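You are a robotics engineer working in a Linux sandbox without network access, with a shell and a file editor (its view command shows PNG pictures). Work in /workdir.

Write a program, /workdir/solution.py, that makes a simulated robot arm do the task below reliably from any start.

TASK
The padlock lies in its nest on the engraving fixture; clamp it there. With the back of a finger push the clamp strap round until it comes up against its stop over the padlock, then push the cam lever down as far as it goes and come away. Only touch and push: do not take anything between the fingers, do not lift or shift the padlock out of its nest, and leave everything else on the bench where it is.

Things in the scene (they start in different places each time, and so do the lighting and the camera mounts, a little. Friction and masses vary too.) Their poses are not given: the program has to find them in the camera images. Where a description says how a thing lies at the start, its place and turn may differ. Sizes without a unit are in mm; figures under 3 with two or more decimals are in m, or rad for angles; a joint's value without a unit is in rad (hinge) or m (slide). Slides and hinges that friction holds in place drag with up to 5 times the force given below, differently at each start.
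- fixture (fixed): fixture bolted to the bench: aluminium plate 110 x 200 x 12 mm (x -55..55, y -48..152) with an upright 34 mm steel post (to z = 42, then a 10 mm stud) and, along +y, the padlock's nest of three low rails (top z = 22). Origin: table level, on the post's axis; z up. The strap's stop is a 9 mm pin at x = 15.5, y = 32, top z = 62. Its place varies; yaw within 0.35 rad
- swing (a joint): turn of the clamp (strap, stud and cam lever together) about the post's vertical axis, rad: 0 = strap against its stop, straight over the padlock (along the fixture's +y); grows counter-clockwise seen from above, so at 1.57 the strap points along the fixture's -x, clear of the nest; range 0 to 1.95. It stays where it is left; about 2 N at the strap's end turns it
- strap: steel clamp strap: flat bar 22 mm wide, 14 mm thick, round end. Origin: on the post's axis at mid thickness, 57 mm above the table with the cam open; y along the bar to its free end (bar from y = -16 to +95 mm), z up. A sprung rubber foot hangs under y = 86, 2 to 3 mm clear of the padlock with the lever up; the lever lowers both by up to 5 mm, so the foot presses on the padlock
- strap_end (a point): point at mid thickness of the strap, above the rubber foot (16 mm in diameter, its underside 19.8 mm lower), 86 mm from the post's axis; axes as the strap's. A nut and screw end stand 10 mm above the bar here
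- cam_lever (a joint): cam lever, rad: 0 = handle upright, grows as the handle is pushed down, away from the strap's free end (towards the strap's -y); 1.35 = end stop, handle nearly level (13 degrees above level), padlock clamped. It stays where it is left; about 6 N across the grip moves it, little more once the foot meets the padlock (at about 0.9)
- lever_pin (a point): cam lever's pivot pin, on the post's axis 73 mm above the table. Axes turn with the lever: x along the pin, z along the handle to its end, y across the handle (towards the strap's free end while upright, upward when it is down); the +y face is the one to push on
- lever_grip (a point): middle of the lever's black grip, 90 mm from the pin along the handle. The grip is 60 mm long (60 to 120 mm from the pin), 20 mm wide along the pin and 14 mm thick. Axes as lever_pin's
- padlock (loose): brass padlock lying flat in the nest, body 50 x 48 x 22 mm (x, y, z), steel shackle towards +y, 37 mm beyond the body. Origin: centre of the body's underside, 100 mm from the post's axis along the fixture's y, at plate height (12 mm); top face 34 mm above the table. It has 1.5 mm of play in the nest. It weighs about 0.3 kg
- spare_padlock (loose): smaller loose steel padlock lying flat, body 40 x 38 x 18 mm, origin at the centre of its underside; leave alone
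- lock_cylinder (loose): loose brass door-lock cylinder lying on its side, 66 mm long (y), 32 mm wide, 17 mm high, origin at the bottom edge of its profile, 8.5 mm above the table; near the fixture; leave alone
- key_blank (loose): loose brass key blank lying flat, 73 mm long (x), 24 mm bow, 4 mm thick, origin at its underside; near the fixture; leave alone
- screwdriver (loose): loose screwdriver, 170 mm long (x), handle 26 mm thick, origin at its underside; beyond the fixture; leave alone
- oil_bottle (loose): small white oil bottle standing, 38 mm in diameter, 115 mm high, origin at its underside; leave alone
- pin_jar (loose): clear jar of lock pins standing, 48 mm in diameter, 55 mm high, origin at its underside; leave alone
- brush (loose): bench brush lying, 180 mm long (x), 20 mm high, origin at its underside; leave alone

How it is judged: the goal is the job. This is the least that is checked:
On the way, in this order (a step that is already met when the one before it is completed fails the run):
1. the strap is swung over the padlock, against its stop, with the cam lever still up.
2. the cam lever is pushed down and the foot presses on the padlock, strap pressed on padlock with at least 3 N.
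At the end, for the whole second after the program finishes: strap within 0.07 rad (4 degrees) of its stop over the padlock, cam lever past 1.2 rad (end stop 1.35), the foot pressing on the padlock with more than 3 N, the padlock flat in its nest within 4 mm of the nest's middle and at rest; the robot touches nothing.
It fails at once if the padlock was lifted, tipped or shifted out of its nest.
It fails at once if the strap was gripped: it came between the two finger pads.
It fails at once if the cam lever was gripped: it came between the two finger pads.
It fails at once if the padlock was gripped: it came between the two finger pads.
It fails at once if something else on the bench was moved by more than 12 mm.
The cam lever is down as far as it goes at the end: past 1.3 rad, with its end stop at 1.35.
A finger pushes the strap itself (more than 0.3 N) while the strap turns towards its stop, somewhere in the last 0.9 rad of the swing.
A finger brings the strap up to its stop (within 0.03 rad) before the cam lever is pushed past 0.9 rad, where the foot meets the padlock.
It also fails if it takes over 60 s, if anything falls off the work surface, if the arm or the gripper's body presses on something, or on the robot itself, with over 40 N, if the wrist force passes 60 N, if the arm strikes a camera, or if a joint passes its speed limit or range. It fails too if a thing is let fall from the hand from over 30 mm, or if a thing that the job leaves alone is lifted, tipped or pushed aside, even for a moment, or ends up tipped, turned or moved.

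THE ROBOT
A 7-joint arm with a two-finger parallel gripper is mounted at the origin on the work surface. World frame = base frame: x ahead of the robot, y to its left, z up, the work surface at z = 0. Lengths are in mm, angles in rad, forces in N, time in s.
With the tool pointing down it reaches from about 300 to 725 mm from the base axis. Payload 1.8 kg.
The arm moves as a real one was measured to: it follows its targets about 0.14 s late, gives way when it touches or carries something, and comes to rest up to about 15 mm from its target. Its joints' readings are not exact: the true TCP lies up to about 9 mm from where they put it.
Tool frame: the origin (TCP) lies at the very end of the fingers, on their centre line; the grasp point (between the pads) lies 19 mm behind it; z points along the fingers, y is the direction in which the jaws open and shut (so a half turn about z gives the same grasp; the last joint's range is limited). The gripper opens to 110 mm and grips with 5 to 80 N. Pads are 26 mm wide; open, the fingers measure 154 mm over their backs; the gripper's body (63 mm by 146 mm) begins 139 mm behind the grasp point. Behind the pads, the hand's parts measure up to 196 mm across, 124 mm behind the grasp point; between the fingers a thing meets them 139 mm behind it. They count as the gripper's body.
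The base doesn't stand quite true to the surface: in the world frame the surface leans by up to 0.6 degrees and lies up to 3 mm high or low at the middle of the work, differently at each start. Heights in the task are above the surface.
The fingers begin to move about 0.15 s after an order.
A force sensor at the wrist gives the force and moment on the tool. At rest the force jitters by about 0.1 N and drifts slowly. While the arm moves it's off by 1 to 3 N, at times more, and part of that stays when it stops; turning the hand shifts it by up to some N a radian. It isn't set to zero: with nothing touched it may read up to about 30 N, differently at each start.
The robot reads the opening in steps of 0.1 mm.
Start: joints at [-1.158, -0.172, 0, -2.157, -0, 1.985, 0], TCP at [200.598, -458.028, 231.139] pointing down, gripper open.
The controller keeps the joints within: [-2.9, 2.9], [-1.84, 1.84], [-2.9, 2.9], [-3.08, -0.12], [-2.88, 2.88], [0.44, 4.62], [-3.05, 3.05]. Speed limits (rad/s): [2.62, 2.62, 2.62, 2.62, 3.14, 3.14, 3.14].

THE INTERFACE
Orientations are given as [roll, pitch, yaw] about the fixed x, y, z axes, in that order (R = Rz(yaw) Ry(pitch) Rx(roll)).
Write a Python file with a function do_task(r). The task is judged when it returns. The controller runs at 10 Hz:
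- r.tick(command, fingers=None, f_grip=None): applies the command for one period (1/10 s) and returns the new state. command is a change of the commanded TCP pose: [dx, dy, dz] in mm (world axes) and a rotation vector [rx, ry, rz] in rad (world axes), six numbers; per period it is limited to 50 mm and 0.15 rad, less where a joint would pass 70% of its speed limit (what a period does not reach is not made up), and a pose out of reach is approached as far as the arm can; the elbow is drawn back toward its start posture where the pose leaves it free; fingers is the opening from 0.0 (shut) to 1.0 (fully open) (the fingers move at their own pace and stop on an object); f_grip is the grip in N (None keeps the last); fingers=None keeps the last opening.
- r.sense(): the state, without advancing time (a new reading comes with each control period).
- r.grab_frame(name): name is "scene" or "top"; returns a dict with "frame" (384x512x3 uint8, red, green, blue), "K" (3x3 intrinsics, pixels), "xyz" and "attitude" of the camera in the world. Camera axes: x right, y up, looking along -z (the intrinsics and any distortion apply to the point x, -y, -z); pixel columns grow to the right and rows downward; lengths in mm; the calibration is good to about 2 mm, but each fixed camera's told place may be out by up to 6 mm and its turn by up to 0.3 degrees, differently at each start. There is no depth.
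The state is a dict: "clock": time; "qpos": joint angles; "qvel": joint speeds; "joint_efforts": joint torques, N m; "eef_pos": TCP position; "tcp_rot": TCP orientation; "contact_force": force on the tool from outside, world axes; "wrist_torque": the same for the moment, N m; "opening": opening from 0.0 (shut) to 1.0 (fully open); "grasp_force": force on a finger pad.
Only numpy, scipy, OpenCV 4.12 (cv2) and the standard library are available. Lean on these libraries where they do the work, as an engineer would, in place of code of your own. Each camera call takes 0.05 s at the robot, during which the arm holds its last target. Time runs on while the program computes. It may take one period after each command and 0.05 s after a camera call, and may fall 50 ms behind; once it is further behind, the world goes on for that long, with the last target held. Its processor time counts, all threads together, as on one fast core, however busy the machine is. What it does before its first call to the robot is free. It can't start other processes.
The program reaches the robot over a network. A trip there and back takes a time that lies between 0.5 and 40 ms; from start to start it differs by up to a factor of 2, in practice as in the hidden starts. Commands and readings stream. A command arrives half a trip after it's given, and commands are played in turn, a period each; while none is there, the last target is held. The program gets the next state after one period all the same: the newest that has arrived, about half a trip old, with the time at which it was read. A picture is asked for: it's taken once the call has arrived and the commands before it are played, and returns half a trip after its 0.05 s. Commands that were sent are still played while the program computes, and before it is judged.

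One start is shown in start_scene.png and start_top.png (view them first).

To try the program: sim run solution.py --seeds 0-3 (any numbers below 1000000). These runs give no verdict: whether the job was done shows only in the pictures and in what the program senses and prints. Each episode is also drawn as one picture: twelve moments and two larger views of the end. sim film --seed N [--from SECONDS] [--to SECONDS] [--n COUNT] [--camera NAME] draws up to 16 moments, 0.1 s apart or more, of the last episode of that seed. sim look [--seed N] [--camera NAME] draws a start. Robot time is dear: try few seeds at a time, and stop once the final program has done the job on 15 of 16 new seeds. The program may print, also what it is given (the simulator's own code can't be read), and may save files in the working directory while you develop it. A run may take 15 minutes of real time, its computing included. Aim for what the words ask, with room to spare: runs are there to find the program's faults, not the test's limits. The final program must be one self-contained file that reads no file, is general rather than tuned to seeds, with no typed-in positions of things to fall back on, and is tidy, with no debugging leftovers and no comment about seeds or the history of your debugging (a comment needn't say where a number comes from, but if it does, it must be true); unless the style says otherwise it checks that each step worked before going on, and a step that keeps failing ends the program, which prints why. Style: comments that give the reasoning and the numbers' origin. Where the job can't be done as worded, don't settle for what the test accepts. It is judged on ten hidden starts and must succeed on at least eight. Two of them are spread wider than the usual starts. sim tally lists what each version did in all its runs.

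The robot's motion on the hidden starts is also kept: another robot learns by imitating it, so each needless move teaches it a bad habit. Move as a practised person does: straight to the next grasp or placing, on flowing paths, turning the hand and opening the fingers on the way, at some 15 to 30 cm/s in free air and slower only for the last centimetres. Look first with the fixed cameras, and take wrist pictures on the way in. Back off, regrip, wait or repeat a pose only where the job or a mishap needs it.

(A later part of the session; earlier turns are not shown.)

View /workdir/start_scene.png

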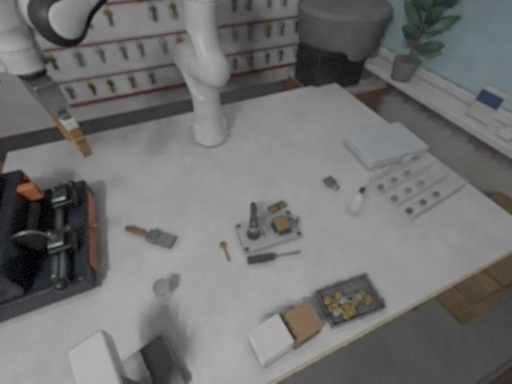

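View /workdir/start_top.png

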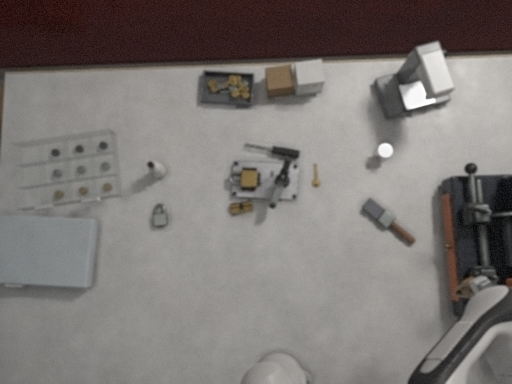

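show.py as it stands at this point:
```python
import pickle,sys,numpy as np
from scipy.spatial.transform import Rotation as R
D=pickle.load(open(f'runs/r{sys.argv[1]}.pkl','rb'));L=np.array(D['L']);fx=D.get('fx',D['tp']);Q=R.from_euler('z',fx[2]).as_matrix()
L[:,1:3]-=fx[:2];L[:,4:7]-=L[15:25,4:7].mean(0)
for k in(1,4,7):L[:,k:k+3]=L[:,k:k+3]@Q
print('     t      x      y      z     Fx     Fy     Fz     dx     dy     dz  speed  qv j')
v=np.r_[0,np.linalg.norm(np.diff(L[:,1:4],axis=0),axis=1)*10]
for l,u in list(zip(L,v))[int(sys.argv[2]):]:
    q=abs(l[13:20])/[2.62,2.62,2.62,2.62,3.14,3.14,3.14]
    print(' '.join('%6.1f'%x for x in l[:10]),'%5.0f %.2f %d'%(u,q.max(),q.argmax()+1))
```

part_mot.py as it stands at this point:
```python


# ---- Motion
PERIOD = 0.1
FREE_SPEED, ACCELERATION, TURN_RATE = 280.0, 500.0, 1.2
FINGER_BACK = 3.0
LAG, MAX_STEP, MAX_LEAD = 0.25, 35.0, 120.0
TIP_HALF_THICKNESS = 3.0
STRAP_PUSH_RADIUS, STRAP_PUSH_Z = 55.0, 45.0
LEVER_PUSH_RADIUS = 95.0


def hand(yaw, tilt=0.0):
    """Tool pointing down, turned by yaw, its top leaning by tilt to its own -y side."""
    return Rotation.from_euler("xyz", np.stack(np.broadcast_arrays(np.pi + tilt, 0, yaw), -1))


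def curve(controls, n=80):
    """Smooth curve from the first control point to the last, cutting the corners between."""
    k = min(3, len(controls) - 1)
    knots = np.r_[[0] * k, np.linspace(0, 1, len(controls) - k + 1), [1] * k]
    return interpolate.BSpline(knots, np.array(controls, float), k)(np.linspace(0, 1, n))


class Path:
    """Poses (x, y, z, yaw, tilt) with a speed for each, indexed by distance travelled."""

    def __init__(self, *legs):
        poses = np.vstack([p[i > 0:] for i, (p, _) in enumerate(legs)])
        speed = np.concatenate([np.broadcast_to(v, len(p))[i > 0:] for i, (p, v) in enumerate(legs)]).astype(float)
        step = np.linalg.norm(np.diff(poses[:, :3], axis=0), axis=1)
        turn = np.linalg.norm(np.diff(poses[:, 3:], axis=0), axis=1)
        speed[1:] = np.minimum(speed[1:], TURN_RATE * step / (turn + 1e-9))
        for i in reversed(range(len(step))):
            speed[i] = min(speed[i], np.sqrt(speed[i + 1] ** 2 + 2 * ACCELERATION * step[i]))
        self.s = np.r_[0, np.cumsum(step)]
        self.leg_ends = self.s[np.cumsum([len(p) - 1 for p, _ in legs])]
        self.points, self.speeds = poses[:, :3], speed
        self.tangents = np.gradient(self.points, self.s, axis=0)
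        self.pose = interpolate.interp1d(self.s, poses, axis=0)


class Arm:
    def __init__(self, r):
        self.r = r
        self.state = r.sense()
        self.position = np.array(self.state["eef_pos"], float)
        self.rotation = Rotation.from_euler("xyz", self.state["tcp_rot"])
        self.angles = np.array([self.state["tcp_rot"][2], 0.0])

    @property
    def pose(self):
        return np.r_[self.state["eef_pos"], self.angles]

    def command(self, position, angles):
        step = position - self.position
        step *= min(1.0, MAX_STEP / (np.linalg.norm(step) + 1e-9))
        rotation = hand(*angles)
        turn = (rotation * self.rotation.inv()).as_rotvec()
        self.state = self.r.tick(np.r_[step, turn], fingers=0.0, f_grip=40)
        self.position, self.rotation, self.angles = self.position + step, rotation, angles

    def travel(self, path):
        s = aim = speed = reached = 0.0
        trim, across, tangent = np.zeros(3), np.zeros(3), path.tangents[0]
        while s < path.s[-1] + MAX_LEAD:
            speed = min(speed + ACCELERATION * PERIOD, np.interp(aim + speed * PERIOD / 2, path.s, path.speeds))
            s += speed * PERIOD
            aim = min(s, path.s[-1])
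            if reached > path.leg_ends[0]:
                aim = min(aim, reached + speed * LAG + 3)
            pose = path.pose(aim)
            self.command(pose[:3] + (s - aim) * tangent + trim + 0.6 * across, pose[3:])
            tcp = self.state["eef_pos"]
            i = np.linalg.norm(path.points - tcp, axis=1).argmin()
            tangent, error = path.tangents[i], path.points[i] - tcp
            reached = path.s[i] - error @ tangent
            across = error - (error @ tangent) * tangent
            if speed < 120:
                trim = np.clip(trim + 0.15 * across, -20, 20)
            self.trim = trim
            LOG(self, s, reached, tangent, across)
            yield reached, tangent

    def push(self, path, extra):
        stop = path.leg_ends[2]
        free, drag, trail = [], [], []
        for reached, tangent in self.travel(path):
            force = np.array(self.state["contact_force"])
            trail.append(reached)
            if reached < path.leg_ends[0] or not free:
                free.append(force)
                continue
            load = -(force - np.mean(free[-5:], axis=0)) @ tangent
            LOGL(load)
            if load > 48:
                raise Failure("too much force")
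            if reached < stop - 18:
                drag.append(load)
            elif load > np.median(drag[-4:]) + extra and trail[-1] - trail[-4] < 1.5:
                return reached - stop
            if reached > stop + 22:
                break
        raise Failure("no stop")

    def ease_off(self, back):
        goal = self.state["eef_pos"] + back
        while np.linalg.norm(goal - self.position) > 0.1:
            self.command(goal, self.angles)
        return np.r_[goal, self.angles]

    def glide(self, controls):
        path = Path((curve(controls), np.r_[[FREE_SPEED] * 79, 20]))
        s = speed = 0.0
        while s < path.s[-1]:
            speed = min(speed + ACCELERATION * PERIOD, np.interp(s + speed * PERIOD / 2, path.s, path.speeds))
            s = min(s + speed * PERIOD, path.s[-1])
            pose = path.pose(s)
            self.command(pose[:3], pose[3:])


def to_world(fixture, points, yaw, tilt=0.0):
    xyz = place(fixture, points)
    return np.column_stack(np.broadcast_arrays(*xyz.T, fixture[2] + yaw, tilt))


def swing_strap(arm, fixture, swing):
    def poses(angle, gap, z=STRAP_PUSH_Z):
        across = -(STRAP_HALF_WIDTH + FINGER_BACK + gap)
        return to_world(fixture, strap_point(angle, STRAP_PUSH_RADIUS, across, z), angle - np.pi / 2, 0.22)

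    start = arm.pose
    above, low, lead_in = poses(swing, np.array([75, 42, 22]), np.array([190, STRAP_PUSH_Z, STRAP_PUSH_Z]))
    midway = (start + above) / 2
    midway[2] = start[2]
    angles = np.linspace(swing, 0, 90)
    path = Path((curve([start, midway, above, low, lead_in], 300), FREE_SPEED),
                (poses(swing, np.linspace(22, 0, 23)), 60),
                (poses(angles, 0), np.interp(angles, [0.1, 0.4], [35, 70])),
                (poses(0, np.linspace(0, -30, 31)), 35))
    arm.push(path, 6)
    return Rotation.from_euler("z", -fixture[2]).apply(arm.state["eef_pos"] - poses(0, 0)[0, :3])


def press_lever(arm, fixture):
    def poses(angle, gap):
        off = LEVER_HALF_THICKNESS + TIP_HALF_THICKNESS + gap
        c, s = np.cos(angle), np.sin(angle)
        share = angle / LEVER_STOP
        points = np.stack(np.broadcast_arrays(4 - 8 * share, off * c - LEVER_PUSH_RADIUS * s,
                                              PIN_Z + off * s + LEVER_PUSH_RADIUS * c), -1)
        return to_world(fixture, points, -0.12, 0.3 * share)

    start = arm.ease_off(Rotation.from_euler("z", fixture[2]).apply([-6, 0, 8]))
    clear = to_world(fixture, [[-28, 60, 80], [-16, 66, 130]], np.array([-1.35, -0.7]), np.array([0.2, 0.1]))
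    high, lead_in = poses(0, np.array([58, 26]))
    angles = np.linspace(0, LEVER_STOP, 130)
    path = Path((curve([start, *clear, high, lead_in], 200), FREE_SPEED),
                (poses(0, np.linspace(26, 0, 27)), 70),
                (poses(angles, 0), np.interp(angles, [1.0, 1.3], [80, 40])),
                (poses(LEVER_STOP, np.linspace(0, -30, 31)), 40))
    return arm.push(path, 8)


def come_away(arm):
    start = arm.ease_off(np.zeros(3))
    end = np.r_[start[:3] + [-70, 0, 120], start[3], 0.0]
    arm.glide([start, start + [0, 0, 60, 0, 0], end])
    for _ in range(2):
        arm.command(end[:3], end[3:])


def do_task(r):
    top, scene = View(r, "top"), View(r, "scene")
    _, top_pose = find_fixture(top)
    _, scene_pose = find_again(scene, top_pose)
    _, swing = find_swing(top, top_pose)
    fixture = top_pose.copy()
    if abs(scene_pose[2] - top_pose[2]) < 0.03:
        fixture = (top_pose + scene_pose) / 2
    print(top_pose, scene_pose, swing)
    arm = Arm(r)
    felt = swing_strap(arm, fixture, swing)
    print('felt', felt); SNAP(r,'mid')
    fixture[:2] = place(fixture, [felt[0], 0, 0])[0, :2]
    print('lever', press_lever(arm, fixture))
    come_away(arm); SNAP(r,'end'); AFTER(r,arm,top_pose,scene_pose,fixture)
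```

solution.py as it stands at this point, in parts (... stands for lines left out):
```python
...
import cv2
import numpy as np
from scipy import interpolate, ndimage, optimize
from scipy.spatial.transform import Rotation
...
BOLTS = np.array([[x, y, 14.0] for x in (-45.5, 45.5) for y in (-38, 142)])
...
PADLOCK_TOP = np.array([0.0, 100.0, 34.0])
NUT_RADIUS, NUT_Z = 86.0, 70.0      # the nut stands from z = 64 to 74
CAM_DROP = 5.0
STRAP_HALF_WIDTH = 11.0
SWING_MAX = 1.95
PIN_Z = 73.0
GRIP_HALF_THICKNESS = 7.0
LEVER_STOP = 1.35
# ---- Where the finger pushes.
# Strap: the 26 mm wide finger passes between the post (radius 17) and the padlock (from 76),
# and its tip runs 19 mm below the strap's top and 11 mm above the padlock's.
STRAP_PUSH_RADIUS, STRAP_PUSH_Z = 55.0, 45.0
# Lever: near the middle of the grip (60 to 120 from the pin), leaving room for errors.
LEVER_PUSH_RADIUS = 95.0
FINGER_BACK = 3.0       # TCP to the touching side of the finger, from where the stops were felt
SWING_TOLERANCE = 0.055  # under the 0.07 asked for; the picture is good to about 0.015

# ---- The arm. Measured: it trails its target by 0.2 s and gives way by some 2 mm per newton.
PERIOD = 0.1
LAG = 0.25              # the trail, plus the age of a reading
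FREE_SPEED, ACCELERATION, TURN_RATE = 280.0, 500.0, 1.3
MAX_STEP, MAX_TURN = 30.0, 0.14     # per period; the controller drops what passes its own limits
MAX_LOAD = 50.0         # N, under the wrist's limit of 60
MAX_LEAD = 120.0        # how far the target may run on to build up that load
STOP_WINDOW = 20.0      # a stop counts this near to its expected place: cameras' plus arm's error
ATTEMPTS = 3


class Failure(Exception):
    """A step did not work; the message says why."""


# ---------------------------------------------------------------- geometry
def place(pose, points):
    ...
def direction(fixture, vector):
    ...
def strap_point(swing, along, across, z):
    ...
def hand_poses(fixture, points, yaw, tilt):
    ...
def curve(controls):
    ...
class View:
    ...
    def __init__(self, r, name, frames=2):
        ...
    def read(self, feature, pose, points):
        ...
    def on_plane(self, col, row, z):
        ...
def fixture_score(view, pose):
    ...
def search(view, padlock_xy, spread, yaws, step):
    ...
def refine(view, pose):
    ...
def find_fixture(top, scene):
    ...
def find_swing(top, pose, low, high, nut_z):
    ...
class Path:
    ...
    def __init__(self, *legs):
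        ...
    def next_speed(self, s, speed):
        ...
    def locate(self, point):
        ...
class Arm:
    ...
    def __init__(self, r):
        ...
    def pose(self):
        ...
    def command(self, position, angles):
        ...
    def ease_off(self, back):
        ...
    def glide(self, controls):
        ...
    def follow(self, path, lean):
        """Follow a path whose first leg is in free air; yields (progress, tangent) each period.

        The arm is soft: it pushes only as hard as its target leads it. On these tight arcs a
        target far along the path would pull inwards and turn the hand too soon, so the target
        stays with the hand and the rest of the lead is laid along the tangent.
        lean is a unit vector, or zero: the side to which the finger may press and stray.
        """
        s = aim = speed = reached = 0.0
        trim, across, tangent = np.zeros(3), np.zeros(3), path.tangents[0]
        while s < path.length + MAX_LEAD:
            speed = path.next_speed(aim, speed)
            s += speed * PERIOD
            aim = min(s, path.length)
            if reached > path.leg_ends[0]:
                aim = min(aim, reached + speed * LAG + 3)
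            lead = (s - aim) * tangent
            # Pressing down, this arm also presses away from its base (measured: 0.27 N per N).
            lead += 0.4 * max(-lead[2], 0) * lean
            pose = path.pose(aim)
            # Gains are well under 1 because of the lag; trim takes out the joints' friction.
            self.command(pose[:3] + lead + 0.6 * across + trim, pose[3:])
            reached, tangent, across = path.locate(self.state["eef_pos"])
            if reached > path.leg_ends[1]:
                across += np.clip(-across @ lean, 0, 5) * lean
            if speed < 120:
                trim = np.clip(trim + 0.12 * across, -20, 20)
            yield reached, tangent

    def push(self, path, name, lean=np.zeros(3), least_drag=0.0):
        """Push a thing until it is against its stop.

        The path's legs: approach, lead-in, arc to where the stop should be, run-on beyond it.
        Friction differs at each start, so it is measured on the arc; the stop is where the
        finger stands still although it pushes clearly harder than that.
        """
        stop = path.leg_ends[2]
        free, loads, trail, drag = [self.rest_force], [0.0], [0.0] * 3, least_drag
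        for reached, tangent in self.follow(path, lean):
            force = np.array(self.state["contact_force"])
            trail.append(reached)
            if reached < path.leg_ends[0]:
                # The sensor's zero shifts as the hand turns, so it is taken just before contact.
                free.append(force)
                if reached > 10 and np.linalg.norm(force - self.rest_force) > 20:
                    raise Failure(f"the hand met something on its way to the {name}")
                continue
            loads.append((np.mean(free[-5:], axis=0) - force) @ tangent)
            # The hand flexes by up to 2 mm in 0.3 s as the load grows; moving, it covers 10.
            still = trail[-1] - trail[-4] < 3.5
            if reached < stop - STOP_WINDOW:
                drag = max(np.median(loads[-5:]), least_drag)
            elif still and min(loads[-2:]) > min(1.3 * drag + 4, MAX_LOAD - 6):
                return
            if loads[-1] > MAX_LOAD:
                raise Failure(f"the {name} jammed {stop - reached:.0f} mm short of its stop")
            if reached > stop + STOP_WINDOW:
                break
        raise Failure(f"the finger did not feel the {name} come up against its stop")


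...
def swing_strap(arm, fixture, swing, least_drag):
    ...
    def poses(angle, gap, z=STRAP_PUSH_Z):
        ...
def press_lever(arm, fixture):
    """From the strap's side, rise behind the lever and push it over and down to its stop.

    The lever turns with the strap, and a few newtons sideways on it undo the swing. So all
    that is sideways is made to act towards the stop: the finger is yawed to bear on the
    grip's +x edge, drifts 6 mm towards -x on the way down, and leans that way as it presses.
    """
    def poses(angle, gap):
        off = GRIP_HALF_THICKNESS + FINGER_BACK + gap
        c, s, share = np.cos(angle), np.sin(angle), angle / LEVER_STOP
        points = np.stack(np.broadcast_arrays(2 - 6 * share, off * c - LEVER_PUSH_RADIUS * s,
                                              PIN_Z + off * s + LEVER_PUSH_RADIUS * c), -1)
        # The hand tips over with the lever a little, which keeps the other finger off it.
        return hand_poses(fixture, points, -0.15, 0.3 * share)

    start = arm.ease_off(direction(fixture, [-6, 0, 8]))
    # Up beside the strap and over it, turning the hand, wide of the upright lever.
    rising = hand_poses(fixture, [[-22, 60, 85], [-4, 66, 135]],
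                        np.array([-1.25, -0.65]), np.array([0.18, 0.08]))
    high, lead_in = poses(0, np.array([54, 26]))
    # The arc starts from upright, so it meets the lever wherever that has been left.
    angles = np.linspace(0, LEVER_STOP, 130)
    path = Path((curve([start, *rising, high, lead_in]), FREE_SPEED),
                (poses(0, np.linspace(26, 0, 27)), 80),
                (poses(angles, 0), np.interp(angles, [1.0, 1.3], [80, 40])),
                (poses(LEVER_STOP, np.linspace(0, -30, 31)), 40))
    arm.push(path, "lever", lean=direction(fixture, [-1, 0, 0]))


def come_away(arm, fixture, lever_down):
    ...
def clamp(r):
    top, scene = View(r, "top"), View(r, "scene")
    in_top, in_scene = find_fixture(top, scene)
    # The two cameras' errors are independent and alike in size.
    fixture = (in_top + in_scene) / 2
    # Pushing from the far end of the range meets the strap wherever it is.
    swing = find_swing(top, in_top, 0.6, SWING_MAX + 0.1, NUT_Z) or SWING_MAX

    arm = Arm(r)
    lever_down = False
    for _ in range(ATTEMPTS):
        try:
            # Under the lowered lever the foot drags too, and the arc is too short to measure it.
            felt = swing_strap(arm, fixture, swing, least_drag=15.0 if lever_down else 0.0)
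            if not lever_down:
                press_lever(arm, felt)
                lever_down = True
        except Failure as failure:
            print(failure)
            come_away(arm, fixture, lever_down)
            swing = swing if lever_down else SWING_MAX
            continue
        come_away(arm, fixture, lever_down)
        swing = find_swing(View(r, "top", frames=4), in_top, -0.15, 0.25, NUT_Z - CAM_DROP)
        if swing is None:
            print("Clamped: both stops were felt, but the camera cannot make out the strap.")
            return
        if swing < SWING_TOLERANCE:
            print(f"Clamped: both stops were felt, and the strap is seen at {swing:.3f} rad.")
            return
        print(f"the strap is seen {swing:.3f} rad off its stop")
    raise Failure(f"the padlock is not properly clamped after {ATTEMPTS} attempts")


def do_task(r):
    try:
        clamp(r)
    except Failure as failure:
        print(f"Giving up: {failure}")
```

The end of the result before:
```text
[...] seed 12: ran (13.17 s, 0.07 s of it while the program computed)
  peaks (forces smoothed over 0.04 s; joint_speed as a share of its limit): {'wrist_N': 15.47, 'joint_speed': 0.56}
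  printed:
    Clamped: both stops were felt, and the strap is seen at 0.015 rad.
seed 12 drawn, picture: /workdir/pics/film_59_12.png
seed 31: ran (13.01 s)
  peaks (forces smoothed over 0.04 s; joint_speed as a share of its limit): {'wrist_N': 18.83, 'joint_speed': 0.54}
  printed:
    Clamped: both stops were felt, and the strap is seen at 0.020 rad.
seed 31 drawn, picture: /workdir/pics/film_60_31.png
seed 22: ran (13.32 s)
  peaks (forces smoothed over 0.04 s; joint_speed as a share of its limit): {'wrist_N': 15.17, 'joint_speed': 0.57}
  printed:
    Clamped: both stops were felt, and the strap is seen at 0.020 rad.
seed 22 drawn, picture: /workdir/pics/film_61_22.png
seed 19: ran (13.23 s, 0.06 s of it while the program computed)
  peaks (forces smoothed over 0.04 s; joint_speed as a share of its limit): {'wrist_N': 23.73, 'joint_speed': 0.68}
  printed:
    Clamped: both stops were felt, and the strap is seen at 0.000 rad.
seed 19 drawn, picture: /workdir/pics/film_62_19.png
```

```bash
cd /workdir; python3 show.py 19 18; python3 show.py 31 55
```

View /workdir/pics/film_62_19.png

```text
     t      x      y      z     Fx     Fy     Fz     dx     dy     dz  speed  qv j
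   2.2  -72.9 -244.6  201.8   -1.5   -0.6    0.7    0.8   27.0   -7.5   279 0.22 1
   2.3  -72.3 -217.7  195.4    1.0    0.4    0.2   -0.2   26.5   -9.1   276 0.22 1
   2.4  -72.6 -191.8  188.4   -2.4   -1.4   -1.0   -0.2   25.6  -11.3   268 0.22 1
   2.5  -73.1 -166.9  180.1   -0.4   -1.3   -0.3    0.6   24.2  -14.2   263 0.21 1
   2.6  -72.9 -143.2  169.3    0.4   -0.6   -1.4    1.0   22.3  -17.1   261 0.21 6
   2.7  -71.8 -121.0  155.3    1.5   -0.4    0.2    0.8   20.2  -19.3   262 0.25 6
   2.8  -70.3 -100.9  138.3    0.8    0.3    0.3    0.7   18.0  -21.1   265 0.28 6
   2.9  -68.8  -82.9  118.8    0.1    0.9   -1.2    0.9   14.5  -19.7   265 0.31 2
   3.0  -68.1  -67.9   98.2   -0.1   -0.2    0.4    1.2   11.1  -15.8   255 0.33 2
   3.1  -68.6  -57.3   77.8    1.4    0.7    1.1    1.8    9.2  -11.2   230 0.30 2
   3.2  -69.7  -48.9   60.8   -1.2    1.1   -0.3    2.7    8.6   -5.1   189 0.25 2
   3.3  -69.6  -39.5   50.2   -1.4    0.7   -2.2    3.1    7.5    0.5   142 0.19 2
   3.4  -67.9  -29.4   46.1    0.7   -0.1   -1.2    2.6    5.2    0.3   110 0.12 2
   3.5  -64.9  -20.6   46.1    1.0    0.3    0.6    1.5    3.6   -1.3    93 0.07 2
   3.6  -62.0  -14.0   47.4    0.7    0.6    0.3    0.9    5.3   -1.7    73 0.06 7
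   3.7  -59.8   -9.1   47.8   -0.4    0.6   -0.1   -0.1    6.4   -1.0    54 0.16 7
   3.8  -57.8   -4.5   47.1    0.3    1.3   -0.7    0.2    7.1   -0.6    51 0.37 7
   3.9  -57.6   -1.2   45.3   -2.8   -7.7    4.5    0.9    7.0    0.2    37 0.49 7
   4.0  -58.3   -0.2   44.5   -5.3   -8.3    5.5    1.5    6.7    1.0    15 0.45 7
   4.1  -58.6    2.8   44.9   -2.7   -8.6    3.4    0.2    6.9    0.6    30 0.32 7
   4.2  -58.4    5.5   45.2   -3.6   -7.3    3.3    2.1    6.8   -0.2    27 0.29 7
   4.3  -58.1    8.2   44.9   -5.4   -8.1    5.7    2.2    6.7   -0.2    27 0.33 7
   4.4  -57.0   12.9   45.3   -4.7   -8.2    5.1    2.7    6.5    0.2    48 0.35 7
   4.5  -55.3   17.9   45.3   -5.8   -6.8    5.6    5.0    5.9   -0.3    53 0.42 7
   4.6  -52.7   24.0   45.2   -7.7   -6.0    7.2    5.7    5.3   -0.1    66 0.53 7
   4.7  -48.7   31.0   45.2   -8.1   -7.4    5.3    7.6    4.1    0.1    81 0.61 7
   4.8  -44.1   37.5   45.0   -9.4   -5.3    6.8    9.2    2.3   -0.0    80 0.67 7
   4.9  -39.0   43.4   45.0  -10.1   -5.3    5.2    8.0    1.1    0.1    78 0.60 7
   5.0  -33.7   48.1   45.1  -10.2   -5.4    3.8    7.3   -0.6   -0.0    71 0.47 7
   5.1  -28.3   51.8   45.0  -12.0   -3.9    5.6    5.9   -1.5   -0.0    66 0.37 7
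   5.2  -23.1   54.7   45.1  -11.6   -3.3    5.7    5.2   -2.4    0.0    59 0.33 7
   5.3  -18.7   56.7   45.1  -11.7   -2.2    6.9    4.8   -3.4   -0.0    48 0.21 7
   5.4  -14.7   57.9   45.1  -12.4   -0.9    7.7    4.2   -2.5   -0.1    42 0.09 3
   5.5  -14.6   58.1   44.0  -17.5   -0.2    9.7    4.0   -6.9    0.0    11 0.07 1
   5.6  -14.1   58.0   44.1  -20.5    1.6   10.0    3.5   -0.5    0.8     5 0.06 1
   5.7  -14.0   58.0   44.0  -21.0    1.6   10.5    3.5   -0.3    0.1     1 0.06 3
   5.8  -14.7   58.3   43.9  -17.4   -1.9   11.7  -29.6    3.4    3.9     7 0.06 1
   5.9  -16.2   58.3   44.1   -7.4   -1.0    3.7  -17.0    1.9    2.3    16 0.05 1
   6.0  -18.2   59.2   44.4   -0.6    0.2   -1.0   -0.2    0.3    5.0    22 0.05 1
   6.1  -18.6   61.6   46.5   -0.3   -0.1   -2.2   -1.0   -0.5   10.0    31 0.29 7
   6.2  -18.9   63.9   51.8   -0.7    0.2   -1.8    1.0   -0.8   12.4    59 0.54 7
   6.3  -16.9   64.1   61.4   -1.0   -0.2   -1.9    1.7   -0.3   11.7    98 0.63 7
   6.4  -14.7   59.4   73.1    0.8   -1.8   -0.6    0.6    0.6   11.2   127 0.61 7
   6.5  -13.0   54.8   85.9    1.2    1.1   -1.0    1.1    4.2   10.7   137 0.55 7
   6.6  -12.2   54.1   99.1   -1.3    0.1    0.3    2.3    4.8   10.2   132 0.49 7
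   6.7  -11.4   56.9  111.7    1.4    1.4   -2.1    3.4    2.6    9.7   129 0.45 7
   6.8  -10.4   59.5  124.2    0.0    0.3   -0.2    3.8   -0.3    9.3   129 0.43 7
   6.9   -8.5   59.9  136.7   -1.0    0.5   -0.8    3.9   -1.7    8.8   126 0.42 7
   7.0   -5.9   59.0  147.6    1.5    0.5    0.0    3.3   -3.5    8.5   113 0.42 7
   7.1   -3.3   57.2  156.5   -0.7    2.0    1.0    2.1  -11.9    7.4    94 0.39 7
   7.2   -0.7   52.5  163.0   -1.1    2.1   -0.5    0.1  -10.9    1.8    84 0.27 7
   7.3    2.7   45.7  165.2   -0.2    0.1   -0.8   -0.5   -9.2    0.3    79 0.14 7
   7.4    5.4   38.4  164.6    0.5   -0.1    0.1   -1.8   -8.4    0.5    78 0.08 7
   7.5    7.3   32.0  163.6    0.6    0.2    0.1   -1.9   -8.1    1.3    68 0.05 7
   7.6    7.6   25.3  163.0    0.6    1.0   -0.4   -1.9   -8.1    1.2    67 0.05 4
   7.7    6.6   17.8  163.4   -0.3    1.1   -0.7   -1.1   -8.0    1.4    76 0.07 2
   7.8    5.3    8.3  165.0   -0.6   -0.0   -0.9   -0.3   -8.0    0.2    97 0.10 2
   7.9    4.2   -1.8  166.8   -0.6   -0.4   -0.8   -0.3   -7.6   -0.9   104 0.11 4
   8.0    3.6  -10.3  167.7    0.2   -0.2   -0.2   -0.4   -8.0   -3.4    86 0.13 4
   8.1    3.6  -15.4  167.0    0.7    2.7    1.4   -0.6   -7.6   -3.6    52 0.13 4
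   8.2    3.7  -20.3  165.7    0.3    3.2    1.6   -1.1   -7.6   -2.4    50 0.12 4
   8.3    3.3  -26.7  163.6    1.0    3.7    1.4   -1.3   -7.5   -2.7    68 0.11 4
   8.4    3.2  -33.4  160.8    1.7    4.4    0.7   -1.0   -7.1   -3.8    72 0.10 4
   8.5    3.1  -39.8  157.6    2.5    4.1    0.4   -1.3   -6.8   -4.4    72 0.10 4
   8.6    2.8  -46.4  154.1    1.9    3.7    0.7   -1.4   -6.4   -4.9    74 0.11 4
   8.7    2.5  -52.6  150.2    1.6    3.5    1.7   -1.2   -5.9   -5.6    73 0.11 4
   8.8    2.0  -58.5  146.0    2.3    3.6    2.1   -1.2   -5.3   -6.3    73 0.11 4
   8.9    1.2  -64.4  141.1    2.3    3.9    2.5   -1.1   -4.9   -6.7    77 0.11 7
   9.0    0.4  -70.2  135.5    2.1    2.9    2.2   -1.2   -3.9   -6.4    81 0.11 7
   9.1   -0.9  -75.6  129.4    2.2    1.9    2.4   -0.6   -2.7   -6.3    82 0.10 7
   9.2   -2.3  -80.0  123.3    1.4    2.1    3.7   -0.1   -1.6   -5.9    77 0.10 7
   9.3   -3.2  -83.4  117.6    1.2    2.3    2.3    0.4   -1.2   -5.0    67 0.10 7
   9.4   -4.2  -86.1  112.9    2.4    2.4    2.8    0.3   -0.7   -4.3    55 0.10 7
   9.5   -5.0  -88.1  109.1    1.9    2.9    3.1    0.3   -0.2   -4.3    44 0.08 7
   9.6   -5.7  -89.6  106.1    1.8    2.4    2.3    0.1   -0.3   -4.2    34 0.06 7
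   9.7   -6.3  -90.5  103.7    2.1    2.3    4.5   -0.3   -0.5   -4.1    26 0.04 6
   9.8   -5.7  -90.5  102.8    0.6   -0.5    8.4   -0.5   -0.1   -4.1    11 0.03 7
   9.9   -5.5  -90.6  102.3    0.1   -1.2   10.4   -1.0   -0.4   -4.0     6 0.03 7
  10.0   -5.2  -90.7  101.6   -1.1   -2.1   12.6   -1.3   -0.9   -3.9     7 0.03 7
  10.1   -4.9  -90.7  101.5   -1.9   -1.9   11.5    6.4    5.2   28.8     4 0.01 6
  10.2   -6.2  -89.2  103.5    0.6   -0.4    1.3    0.5    0.4    2.3    28 0.05 6
  10.3   -9.9  -87.4  103.6   -0.4   -0.5   -0.1   -0.0   -0.1    5.0    42 0.04 6
  10.4  -12.7  -86.8  103.8    0.0   -0.2   -1.5   -0.0   -0.7   10.0    28 0.05 6
  10.5  -14.0  -87.3  107.4   -0.4   -0.2   -1.6   -0.1   -2.6   14.8    38 0.10 6
  10.6  -14.3  -89.1  116.8   -1.5    0.3   -1.7   -0.4   -6.6   18.8    96 0.17 6
  10.7  -14.3  -93.6  132.6   -1.9   -0.0   -2.3   -0.7  -13.3   21.0   165 0.24 6
  10.8  -14.7 -103.3  153.3   -1.6    1.4   -1.4   -1.1  -19.2   18.1   229 0.29 6
  10.9  -15.4 -118.7  175.5   -0.7    1.6   -0.2   -1.0  -17.5   11.1   270 0.28 6
  11.0  -16.0 -136.1  194.3   -1.3    0.2    1.4   -0.8  -14.3    6.9   256 0.21 6
  11.1  -16.8 -151.8  206.5   -1.0   -0.6    2.0   -0.6  -10.1    4.0   199 0.14 6
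  11.2  -17.5 -163.6  212.2   -0.2    0.4    1.3   -0.3   -5.5    1.9   131 0.08 6
  11.3  -18.3 -170.7  214.0    0.7    0.9    0.0   -0.1   -1.9    0.6    73 0.04 5
  11.4  -19.0 -174.0  214.1    0.4    0.4   -0.1   -0.0   -0.6    0.2    34 0.02 3
  11.5  -19.6 -175.2  213.9   -0.2    0.2   -0.5    0.0    0.0    0.0    13 0.01 3
     t      x      y      z     Fx     Fy     Fz     dx     dy     dz  speed  qv j
   5.8  -14.3   64.2   45.8  -17.4    4.3    8.3  -27.9   10.7    2.6     3 0.01 7
   6.0  -15.2   64.4   45.4  -11.2    1.5    7.6  -26.8   10.3    2.5    10 0.10 4
   6.0  -16.3   64.3   46.2   -2.1   -1.0    0.1   -0.2   -0.6    5.0    13 0.16 6
   6.2  -16.8   65.4   47.7   -0.6    0.3   -1.2   -2.2   -0.2    9.9    20 0.15 7
   6.2  -17.3   67.4   52.6    1.4   -0.1   -1.2    0.9   -1.4   11.7    53 0.31 7
   6.3  -20.4   66.7   61.0   -0.4   -0.1   -1.6    1.6   -1.9   11.0    90 0.39 7
   6.5  -22.5   63.4   73.4   -1.5    0.8    0.1    4.1   -0.3   11.0   130 0.41 7
   6.5  -21.7   60.8   88.1   -1.8    0.5   -1.0    4.6    1.8   10.5   149 0.40 7
   6.7  -20.0   61.5  104.1   -2.1   -1.3    0.3    4.0    2.2    9.9   161 0.36 7
   6.8  -17.7   64.3  118.9   -0.8    1.2   -0.5    4.4    0.4    9.2   152 0.33 7
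   6.8  -14.4   67.5  130.7   -1.0   -0.1    0.4    4.3   -1.2    8.9   127 0.33 7
   7.0  -10.2   69.2  139.6   -1.9   -1.1   -0.2    3.2   -3.2    9.0   100 0.34 7
   7.0   -5.8   68.1  146.8   -1.1    1.7   -2.0    1.7   -5.8    8.8    85 0.35 7
   7.2   -1.9   63.7  153.4   -0.8    0.4   -0.8    0.2  -13.1    6.7    89 0.34 7
   7.2    1.2   55.2  159.6   -0.6    1.0    1.6   -1.2   -7.8    1.2   109 0.25 7
   7.3    2.9   45.4  163.8   -0.6    1.0    0.9   -0.7   -5.9    1.9   108 0.14 7
   7.5    2.9   36.5  165.9   -0.6    0.6    0.6   -0.5   -8.7    1.0    92 0.08 7
   7.5    2.2   27.8  166.9   -0.5    0.4    0.1   -0.0   -8.4   -0.5    88 0.06 7
   7.7    1.6   19.0  167.1    0.4    2.6    1.1    0.2   -8.0   -0.0    88 0.05 7
   7.8    1.5   13.6  166.8   -0.7    4.1    0.3    0.0   -8.0    0.0    54 0.05 7
   7.8    1.5    9.5  166.8   -0.5    4.2    0.2   -0.1   -8.0   -0.1    42 0.07 7
   8.0    1.3    2.7  166.6   -0.1    3.5    0.9   -0.7   -7.9    0.0    68 0.07 7
   8.1    1.1   -6.0  166.2   -0.5    4.2    1.6   -0.5   -7.9   -0.6    87 0.08 7
   8.2    0.7  -14.4  165.7   -0.6    3.2    1.4   -0.5   -7.8   -2.6    84 0.08 7
   8.2    0.2  -22.2  164.5   -0.3    3.2    1.6   -0.6   -7.5   -3.6    79 0.09 7
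   8.3   -0.1  -29.8  162.3   -0.2    3.4    0.3   -0.6   -7.2   -4.0    80 0.08 7
   8.4   -0.2  -37.2  158.9    0.0    3.0    1.4   -0.6   -6.9   -4.3    81 0.08 7
   8.6   -0.3  -44.0  155.1   -0.5    3.6    1.0   -0.6   -6.6   -4.6    78 0.08 7
   8.7   -0.3  -49.9  151.2    0.3    3.8    1.7   -0.8   -6.3   -5.1    71 0.07 7
   8.8   -0.6  -55.8  147.1    0.2    2.5    2.8   -0.9   -6.0   -5.4    72 0.07 7
   8.8   -1.3  -62.1  142.5    0.5    4.1    2.9   -0.8   -5.4   -6.2    78 0.07 7
   8.9   -2.2  -68.5  137.4    0.4    3.5    3.3   -0.6   -4.4   -6.5    82 0.06 7
   9.1   -3.2  -74.6  131.7   -1.4    2.7    3.1   -0.4   -3.1   -6.3    84 0.06 7
   9.2   -4.1  -79.9  125.7   -0.5    2.4    2.9   -0.3   -1.9   -6.0    81 0.05 2
   9.2   -4.6  -83.6  119.7    0.8    2.5    3.2   -0.1   -1.1   -5.3    70 0.06 2
   9.3   -4.7  -86.0  114.4    1.3    1.7    3.9   -0.0   -1.1   -4.2    59 0.05 2
   9.4   -4.5  -87.7  109.7    0.6    1.8    3.5    0.3   -0.9   -3.9    50 0.04 2
   9.6   -4.1  -88.8  106.0   -0.4    1.9    8.4    0.4   -0.7   -4.0    39 0.03 2
   9.7   -4.0  -88.9  106.1   -1.2    3.1    6.6   -0.1   -1.0   -3.9     2 0.02 1
   9.8   -4.1  -88.9  105.7   -0.9    2.2    9.5   -1.7   -1.4   -3.7     4 0.01 7
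   9.8   -4.1  -89.0  105.6   -0.6    3.0   10.1   -1.5   -1.5   -3.7     1 0.01 7
   9.9   -3.9  -88.9  105.7   -1.0    2.0    8.5   -5.5   11.6   26.5     2 0.01 3
  10.1   -3.8  -88.3  107.5   -0.7    0.8    1.3   -0.1   -0.1    5.0    19 0.01 2
  10.2   -3.9  -88.4  109.0   -0.8   -0.2    0.3   -0.5   -0.7   10.0    15 0.01 6
  10.2   -5.1  -88.2  112.5   -1.1    0.9   -1.1   -1.6   -2.5   14.7    37 0.04 6
  10.3   -6.8  -88.2  121.5   -1.3    0.7   -1.0   -4.1   -6.4   18.5    92 0.07 6
  10.4   -9.7  -92.2  136.8    0.9    0.2    0.3   -7.9  -12.4   20.1   161 0.09 2
  10.6  -14.9 -102.6  156.7   -0.5    0.4   -0.4  -11.0  -17.2   17.0   231 0.13 2
  10.7  -23.0 -118.8  178.1   -1.3   -0.6   -0.7   -9.7  -15.2   10.3   279 0.14 5
  10.8  -31.1 -136.6  197.6   -0.1    0.8    1.1   -7.8  -12.3    6.4   277 0.13 5
  10.8  -39.0 -151.5  210.9   -0.3   -0.9    2.5   -5.5   -8.6    3.8   215 0.11 5
  10.9  -47.3 -160.9  217.2   -0.6    0.1    0.2   -3.0   -4.7    1.9   140 0.07 5
  11.1  -53.2 -165.9  218.7   -1.3   -1.0    0.4   -1.0   -1.6    0.6    79 0.06 4
  11.2  -56.0 -168.1  217.8   -1.4   -0.4    0.3   -0.3   -0.5    0.2    37 0.03 4
  11.2  -57.1 -168.8  216.2   -0.9   -0.5    0.2    0.0    0.0    0.0    21 0.02 4
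```

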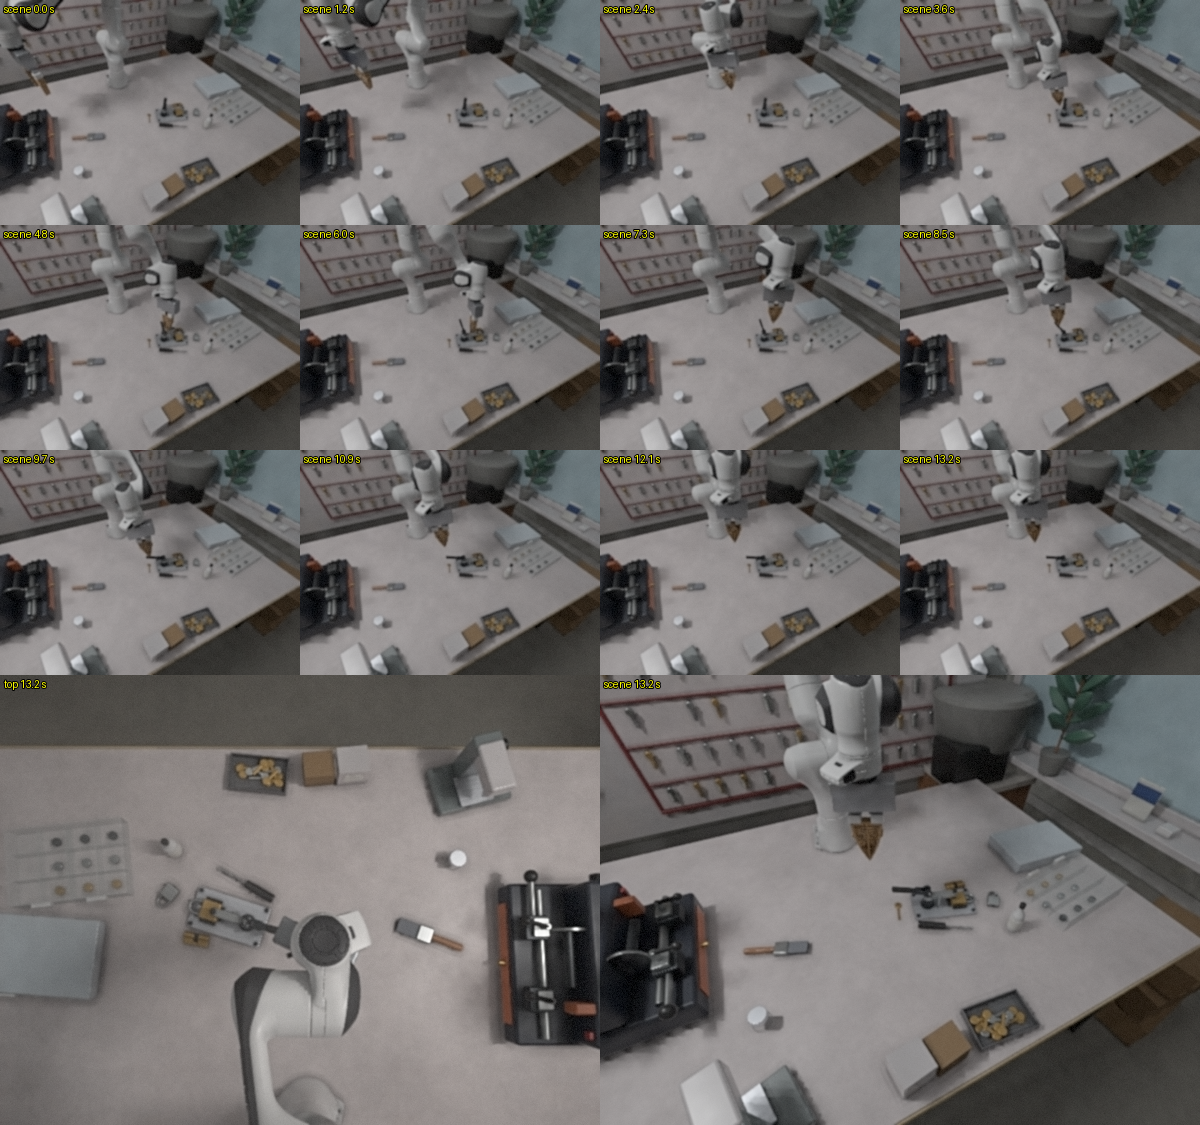

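```bash
cd /workdir; python3 - <<'E'
s=open('solution.py').read()
s=s.replace("280.0, 500.0, 1.3","280.0, 500.0, 1.2")
s=s.replace('''            # Pressing down, this arm also presses away from its base (measured: 0.27 N per N).
            lead += 0.4 * max''','''            # Pressing down, this arm also presses away from its base (measured: 0.27 N per N);
            # the lean is meant to outweigh that.
            lead += 0.7 * max''')
a=s.index('    # Pushing from the far end');b=s.index('def do_task')
s=s[:a]+'''    # If the nut cannot be made out, a push from the far end of the range meets the strap anyway.
    swing = find_swing(top, in_top, CLEAR_OF_NEST, SWING_MAX + 0.1, NUT_Z) or SWING_MAX

    arm = Arm(r)
    lever_down = False
    for attempt in range(ATTEMPTS):
        try:
            # A repeated push may be too short to measure the friction on. It assumes the
            # worst: 5 x 2 N at the strap's end is 15 N at the finger.
            felt = swing_strap(arm, fixture, swing, least_drag=15.0 if attempt else 0.0)
            if not lever_down:
                press_lever(arm, felt)
                lever_down = True
        except Failure as failure:
            print(f"Attempt {attempt + 1}: {failure}")
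        come_away(arm, fixture, lever_down)

        top = View(r, "top", frames=4)
        if not lever_down:
            swing = find_swing(top, in_top, CLEAR_OF_NEST, SWING_MAX + 0.1, NUT_Z) or CLEAR_OF_NEST
            continue
        # Both stops were felt; what is left to check is that the lever did not undo the swing.
        swing = find_swing(top, in_top, -0.15, 0.25, NUT_Z - CAM_DROP)
        if swing is None:
            print("Both stops were felt, but the camera cannot confirm the strap's angle.")
            return
        if swing < SWING_TOLERANCE:
            print(f"Clamped: both stops were felt, and the strap is seen at {swing:.3f} rad.")
            return
        print(f"Attempt {attempt + 1}: the strap is seen {swing:.3f} rad off its stop")
    raise Failure(f"the padlock is not properly clamped after {ATTEMPTS} attempts")


'''+s[b:]
s=s.replace("ATTEMPTS = 3\n","ATTEMPTS = 3\n").replace("SWING_TOLERANCE = 0.055  # under the 0.07 asked for; the picture is good to about 0.015\n","""
SWING_TOLERANCE = 0.055     # under the 0.07 asked for; repeated pictures scatter by about 0.015
CLEAR_OF_NEST = 0.6         # beyond this swing the nest's dark rails cannot pass for the nut
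""")
open('solution.py','w').write(s)
# fault injections
open('f1.py','w').write(s.replace("2 - 6 * share","-4 + 18 * share").replace("lean=direction(fixture, [-1, 0, 0])","lean=direction(fixture, [1, 0, 0])")+open('wrap.py').read())
open('f2.py','w').write(s.replace("felt = swing_strap(arm","globals()['STRAP_PUSH_Z']=[85.,45.,45.][attempt]; felt = swing_strap(arm").replace("press_lever(arm, felt)","press_lever(arm, felt+(direction(felt,[-35,0,0]) if attempt==1 else 0))")+open('wrap.py').read())
E
sim run f1.py --seeds 12; mv last.pkl runs/rf1.pkl; sim run f2.py --seeds 20;  mv last.pkl runs/rf2.pkl
```

```text
seed 12: ran (13.2 s)
  peaks (forces smoothed over 0.04 s; joint_speed as a share of its limit): {'wrist_N': 15.24, 'joint_speed': 0.52}
  printed:
    Clamped: both stops were felt, and the strap is seen at 0.020 rad.
seed 12 drawn, picture: /workdir/pics/film_63_12.png
1 run
seed 20: ran (32.79 s, 0.07 s of it while the program computed)
  peaks (forces smoothed over 0.04 s; joint_speed as a share of its limit): {'wrist_N': 30.6, 'joint_speed': 0.59}
  printed:
    Attempt 1: the finger did not feel the strap come up against its stop
    Attempt 2: the finger did not feel the lever come up against its stop
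    Clamped: both stops were felt, and the strap is seen at 0.015 rad.
seed 20 drawn, picture: /workdir/pics/film_64_20.png
1 run
```

```bash
cd /workdir; python3 - <<'E'
s=open('solution.py').read()
open('f1.py','w').write(s.replace("            still = trail","            if name=='strap' and least_drag==0 and reached>stop-11: return\n            still = trail")+open('wrap.py').read())
E
sim run f1.py --seeds 9; mv last.pkl runs/rf1.pkl
```

View /workdir/pics/film_64_20.png

```text
seed 9: ran (23.87 s)
  peaks (forces smoothed over 0.04 s; joint_speed as a share of its limit): {'wrist_N': 28.31, 'joint_speed': 0.57}
  printed:
    Attempt 1: the finger did not feel the lever come up against its stop
    Clamped: both stops were felt, and the strap is seen at -0.005 rad.
seed 9 drawn, picture: /workdir/pics/film_65_9.png
1 run
```

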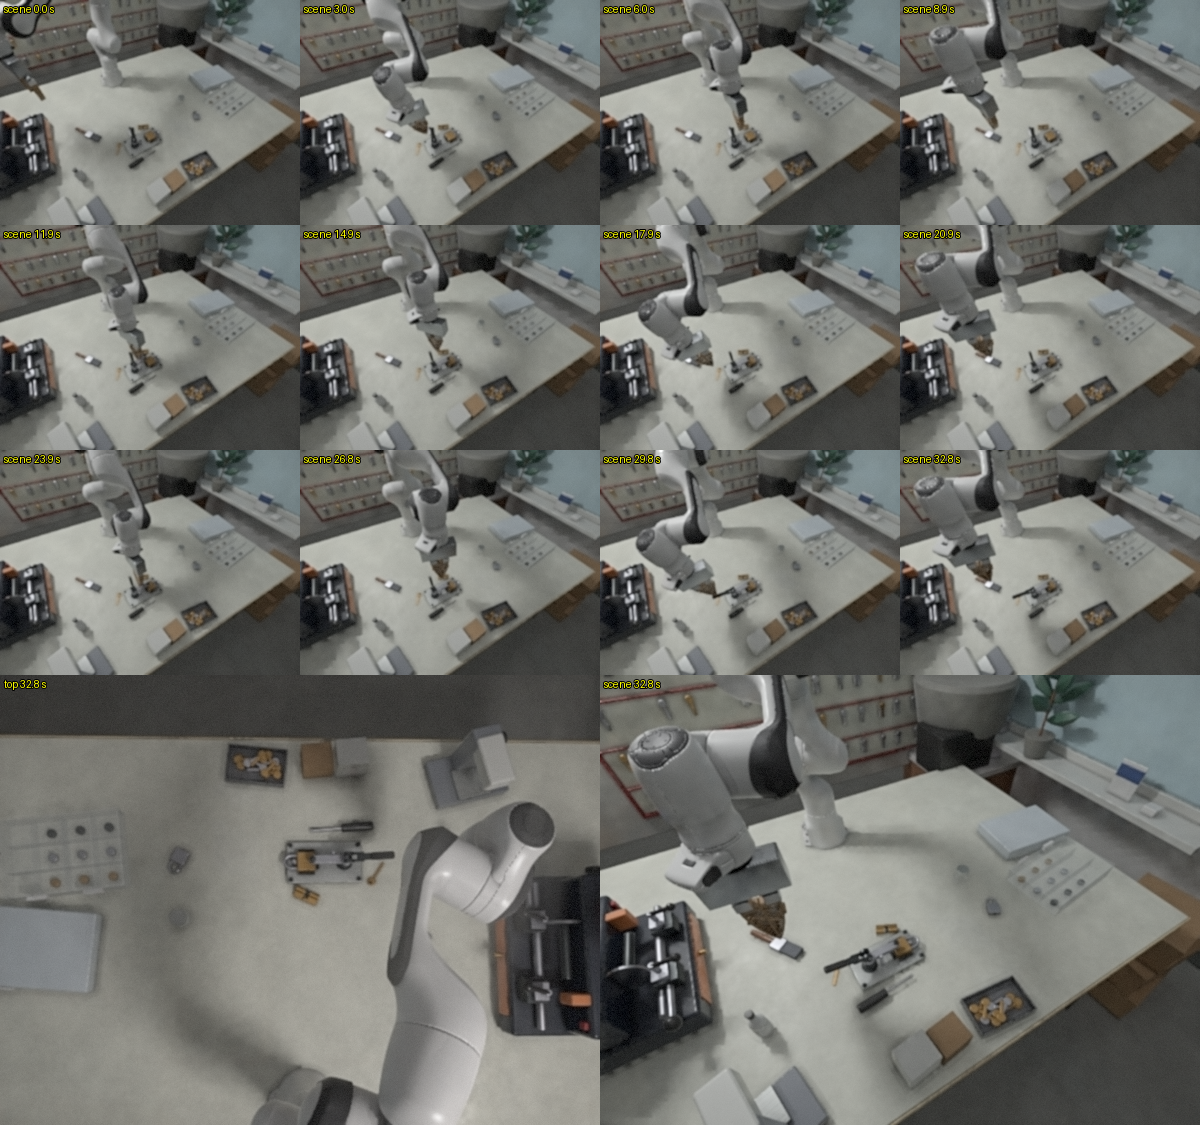

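```bash
cd /workdir; python3 - <<'E'
s=open('solution.py').read()
open('f1.py','w').write(s.replace("            still = trail","            if name=='strap' and least_drag==0 and reached>stop-8: return\n            still = trail").replace("press_lever(arm, felt)","press_lever(arm, fixture+[0,0,.13])")+open('wrap.py').read())
E
sim run f1.py --seeds 9; mv last.pkl runs/rf1.pkl; python3 show.py f1 112 | head -50; awk 'length>100' solution.py
```

```text
seed 9: ran (18.97 s)
  peaks (forces smoothed over 0.04 s; joint_speed as a share of its limit): {'wrist_N': 30.75, 'joint_speed': 0.57}
  printed:
    Attempt 1: the strap is seen 0.080 rad off its stop
    Clamped: both stops were felt, and the strap is seen at -0.010 rad.
seed 9 drawn, picture: /workdir/pics/film_66_9.png
1 run
     t      x      y      z     Fx     Fy     Fz     dx     dy     dz  speed  qv j
  11.8  -90.4  -30.0  204.1   -1.3    0.0    0.3    2.6   15.9   -7.9   171 0.39 7
  11.9  -87.0  -13.8  196.7   -1.0   -0.1    1.3    3.4   16.0  -11.2   181 0.39 7
  12.0  -83.1    2.6  186.8   -0.5   -1.5    2.3    5.0   15.8  -18.3   195 0.40 7
  12.1  -78.2   19.0  172.7   -1.0    2.2   -1.9    6.2   12.0  -24.7   222 0.37 7
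  12.2  -73.2   34.4  152.7   -1.3   -2.1   -0.4    6.9    7.5  -27.2   258 0.32 6
  12.3  -70.3   47.4  129.1   -1.0    1.3   -0.2    8.1    2.9  -26.1   271 0.32 6
  12.4  -68.6   55.6  105.4   -2.2    2.8   -0.6    9.4   -1.0  -19.9   251 0.28 6
  12.5  -65.3   58.5   84.1   -1.6    0.6   -1.9   10.3   -1.5  -13.4   218 0.21 2
  12.6  -59.4   58.0   66.4   -0.3    1.2   -2.5    9.1   -0.3   -6.9   187 0.22 2
  12.7  -52.4   57.7   53.0   -0.5   -0.8   -2.6    6.6    0.6   -0.8   151 0.18 2
  12.8  -44.0   58.5   45.7   -1.0   -0.7   -2.3    6.3    0.0    0.9   112 0.12 2
  12.9  -34.8   59.1   44.3   -1.1   -0.3   -0.3    4.9   -1.0    0.2    93 0.09 4
  13.0  -26.2   58.5   46.2   -0.2   -0.2   -0.2    4.4   -1.1   -1.6    88 0.06 4
  13.1  -20.0   57.4   48.0   -1.7   -0.6    0.0    5.8   -0.0   -0.9    66 0.08 7
  13.2  -15.6   56.4   48.3   -2.0   -1.2    0.3    3.5    0.4   -1.4    45 0.13 7
  13.3  -12.1   56.9   47.4   -1.2   -1.0    0.1    3.5    0.3   -0.6    37 0.13 7
  13.4  -10.7   57.2   46.0   -7.2    0.7    4.7    3.4   -1.0    0.3    20 0.10 7
  13.5  -11.0   57.1   45.6   -6.8    0.6    3.9    3.7    0.2    0.7     4 0.04 7
  13.6  -10.9   57.2   45.8   -7.6    0.3    2.9    3.5    0.6    0.2     2 0.03 7
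  13.7  -10.7   57.3   45.7   -9.3    0.2    4.6    3.5    0.4   -0.2     3 0.02 6
  13.8  -10.6   57.3   45.7  -10.9    0.5    5.1    3.5    0.3   -0.0     1 0.03 6
  13.9  -10.6   57.3   45.7  -12.4   -0.3    6.1    3.5    0.4   -0.1     1 0.03 6
  14.0  -10.5   57.4   45.7  -14.0    0.3    7.1    3.5    0.4   -0.1     1 0.03 6
  14.1  -10.3   57.4   45.7  -15.3    0.4    7.5    3.5    0.4   -0.1     2 0.02 6
  14.2  -10.1   57.5   45.7  -15.7    0.4    7.8    3.5    0.3   -0.1     2 0.02 4
  14.3   -8.4   57.7   45.7  -16.1    0.5    8.1    3.5    0.3   -0.1    17 0.03 4
  14.4   -6.5   57.9   45.7  -16.6    0.3    8.3    3.6   -1.0   -0.1    19 0.03 4
  14.5   -5.3   58.0   45.6  -19.5    0.8   10.4    3.6   -1.4   -0.1    12 0.04 6
  14.6   -5.4   57.8   45.8  -19.5    2.3    9.6    3.2   -9.0    0.0     3 0.05 6
  14.7   -5.3   57.8   45.7  -21.1    4.1   12.3    3.5   -0.6   -0.2     1 0.05 6
  14.8   -5.2   57.8   45.8  -23.1    4.4   13.3    3.4   -0.6   -0.0     2 0.05 6
  14.9   -5.1   57.9   45.8  -23.4    4.9   13.3    3.4   -0.7   -0.1     1 0.04 6
  15.0   -5.0   57.9   45.8  -25.1    5.5   14.9    3.4   -0.7   -0.1     1 0.03 6
  15.1   -4.9   57.9   45.9  -26.8    5.5   15.0    3.4   -0.7   -0.1     1 0.03 6
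  15.2   -5.1   57.9   45.8  -24.8    5.8   15.6  -29.1    6.6    3.3     2 0.00 6
  15.3   -5.9   57.9   45.3  -15.9    5.1   13.5  -29.1    6.6    3.3    10 0.07 6
  15.4   -7.1   57.9   45.3   -7.5    2.3    4.9  -16.4    3.7    1.8    12 0.16 6
  15.5   -8.7   56.9   45.1   -2.2    0.4   -1.0   -0.0   -0.1    5.0    18 0.15 6
  15.6  -10.5   56.4   45.8   -1.9    0.1   -0.8   -0.3   -0.5   10.0    20 0.04 2
  15.7   -9.9   55.7   50.8   -0.9   -0.5   -1.1   -1.0   -1.9   14.8    51 0.06 2
  15.8   -9.9   54.6   60.6   -1.5   -0.5   -0.4   -2.6   -4.8   19.2    99 0.11 2
  15.9  -12.4   53.1   75.6   -1.0   -0.6   -2.2   -5.2   -9.6   22.4   153 0.19 6
  16.0  -15.5   49.0   96.7   -0.9    1.5   -1.1   -8.2  -15.0   22.1   217 0.25 6
  16.1  -20.7   40.1  121.4    0.2    2.5   -0.8  -10.1  -18.5   18.4   268 0.28 6
  16.2  -29.2   25.2  145.8   -1.5    0.2   -0.7  -11.3  -20.8   14.9   298 0.27 6
  16.3  -40.8    5.6  166.3   -1.2    0.0    1.8  -12.1  -22.2   12.0   306 0.24 6
  16.4  -54.4  -16.4  182.1    0.1    2.3    1.0  -12.6  -23.1    9.5   303 0.21 6
  16.5  -69.8  -38.2  195.2   -0.8    0.6    0.1  -12.9  -23.7    7.6   297 0.19 6
  16.6  -84.6  -59.9  205.7   -0.4    1.1   -0.2  -10.8  -19.7    5.0   283 0.20 4
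```

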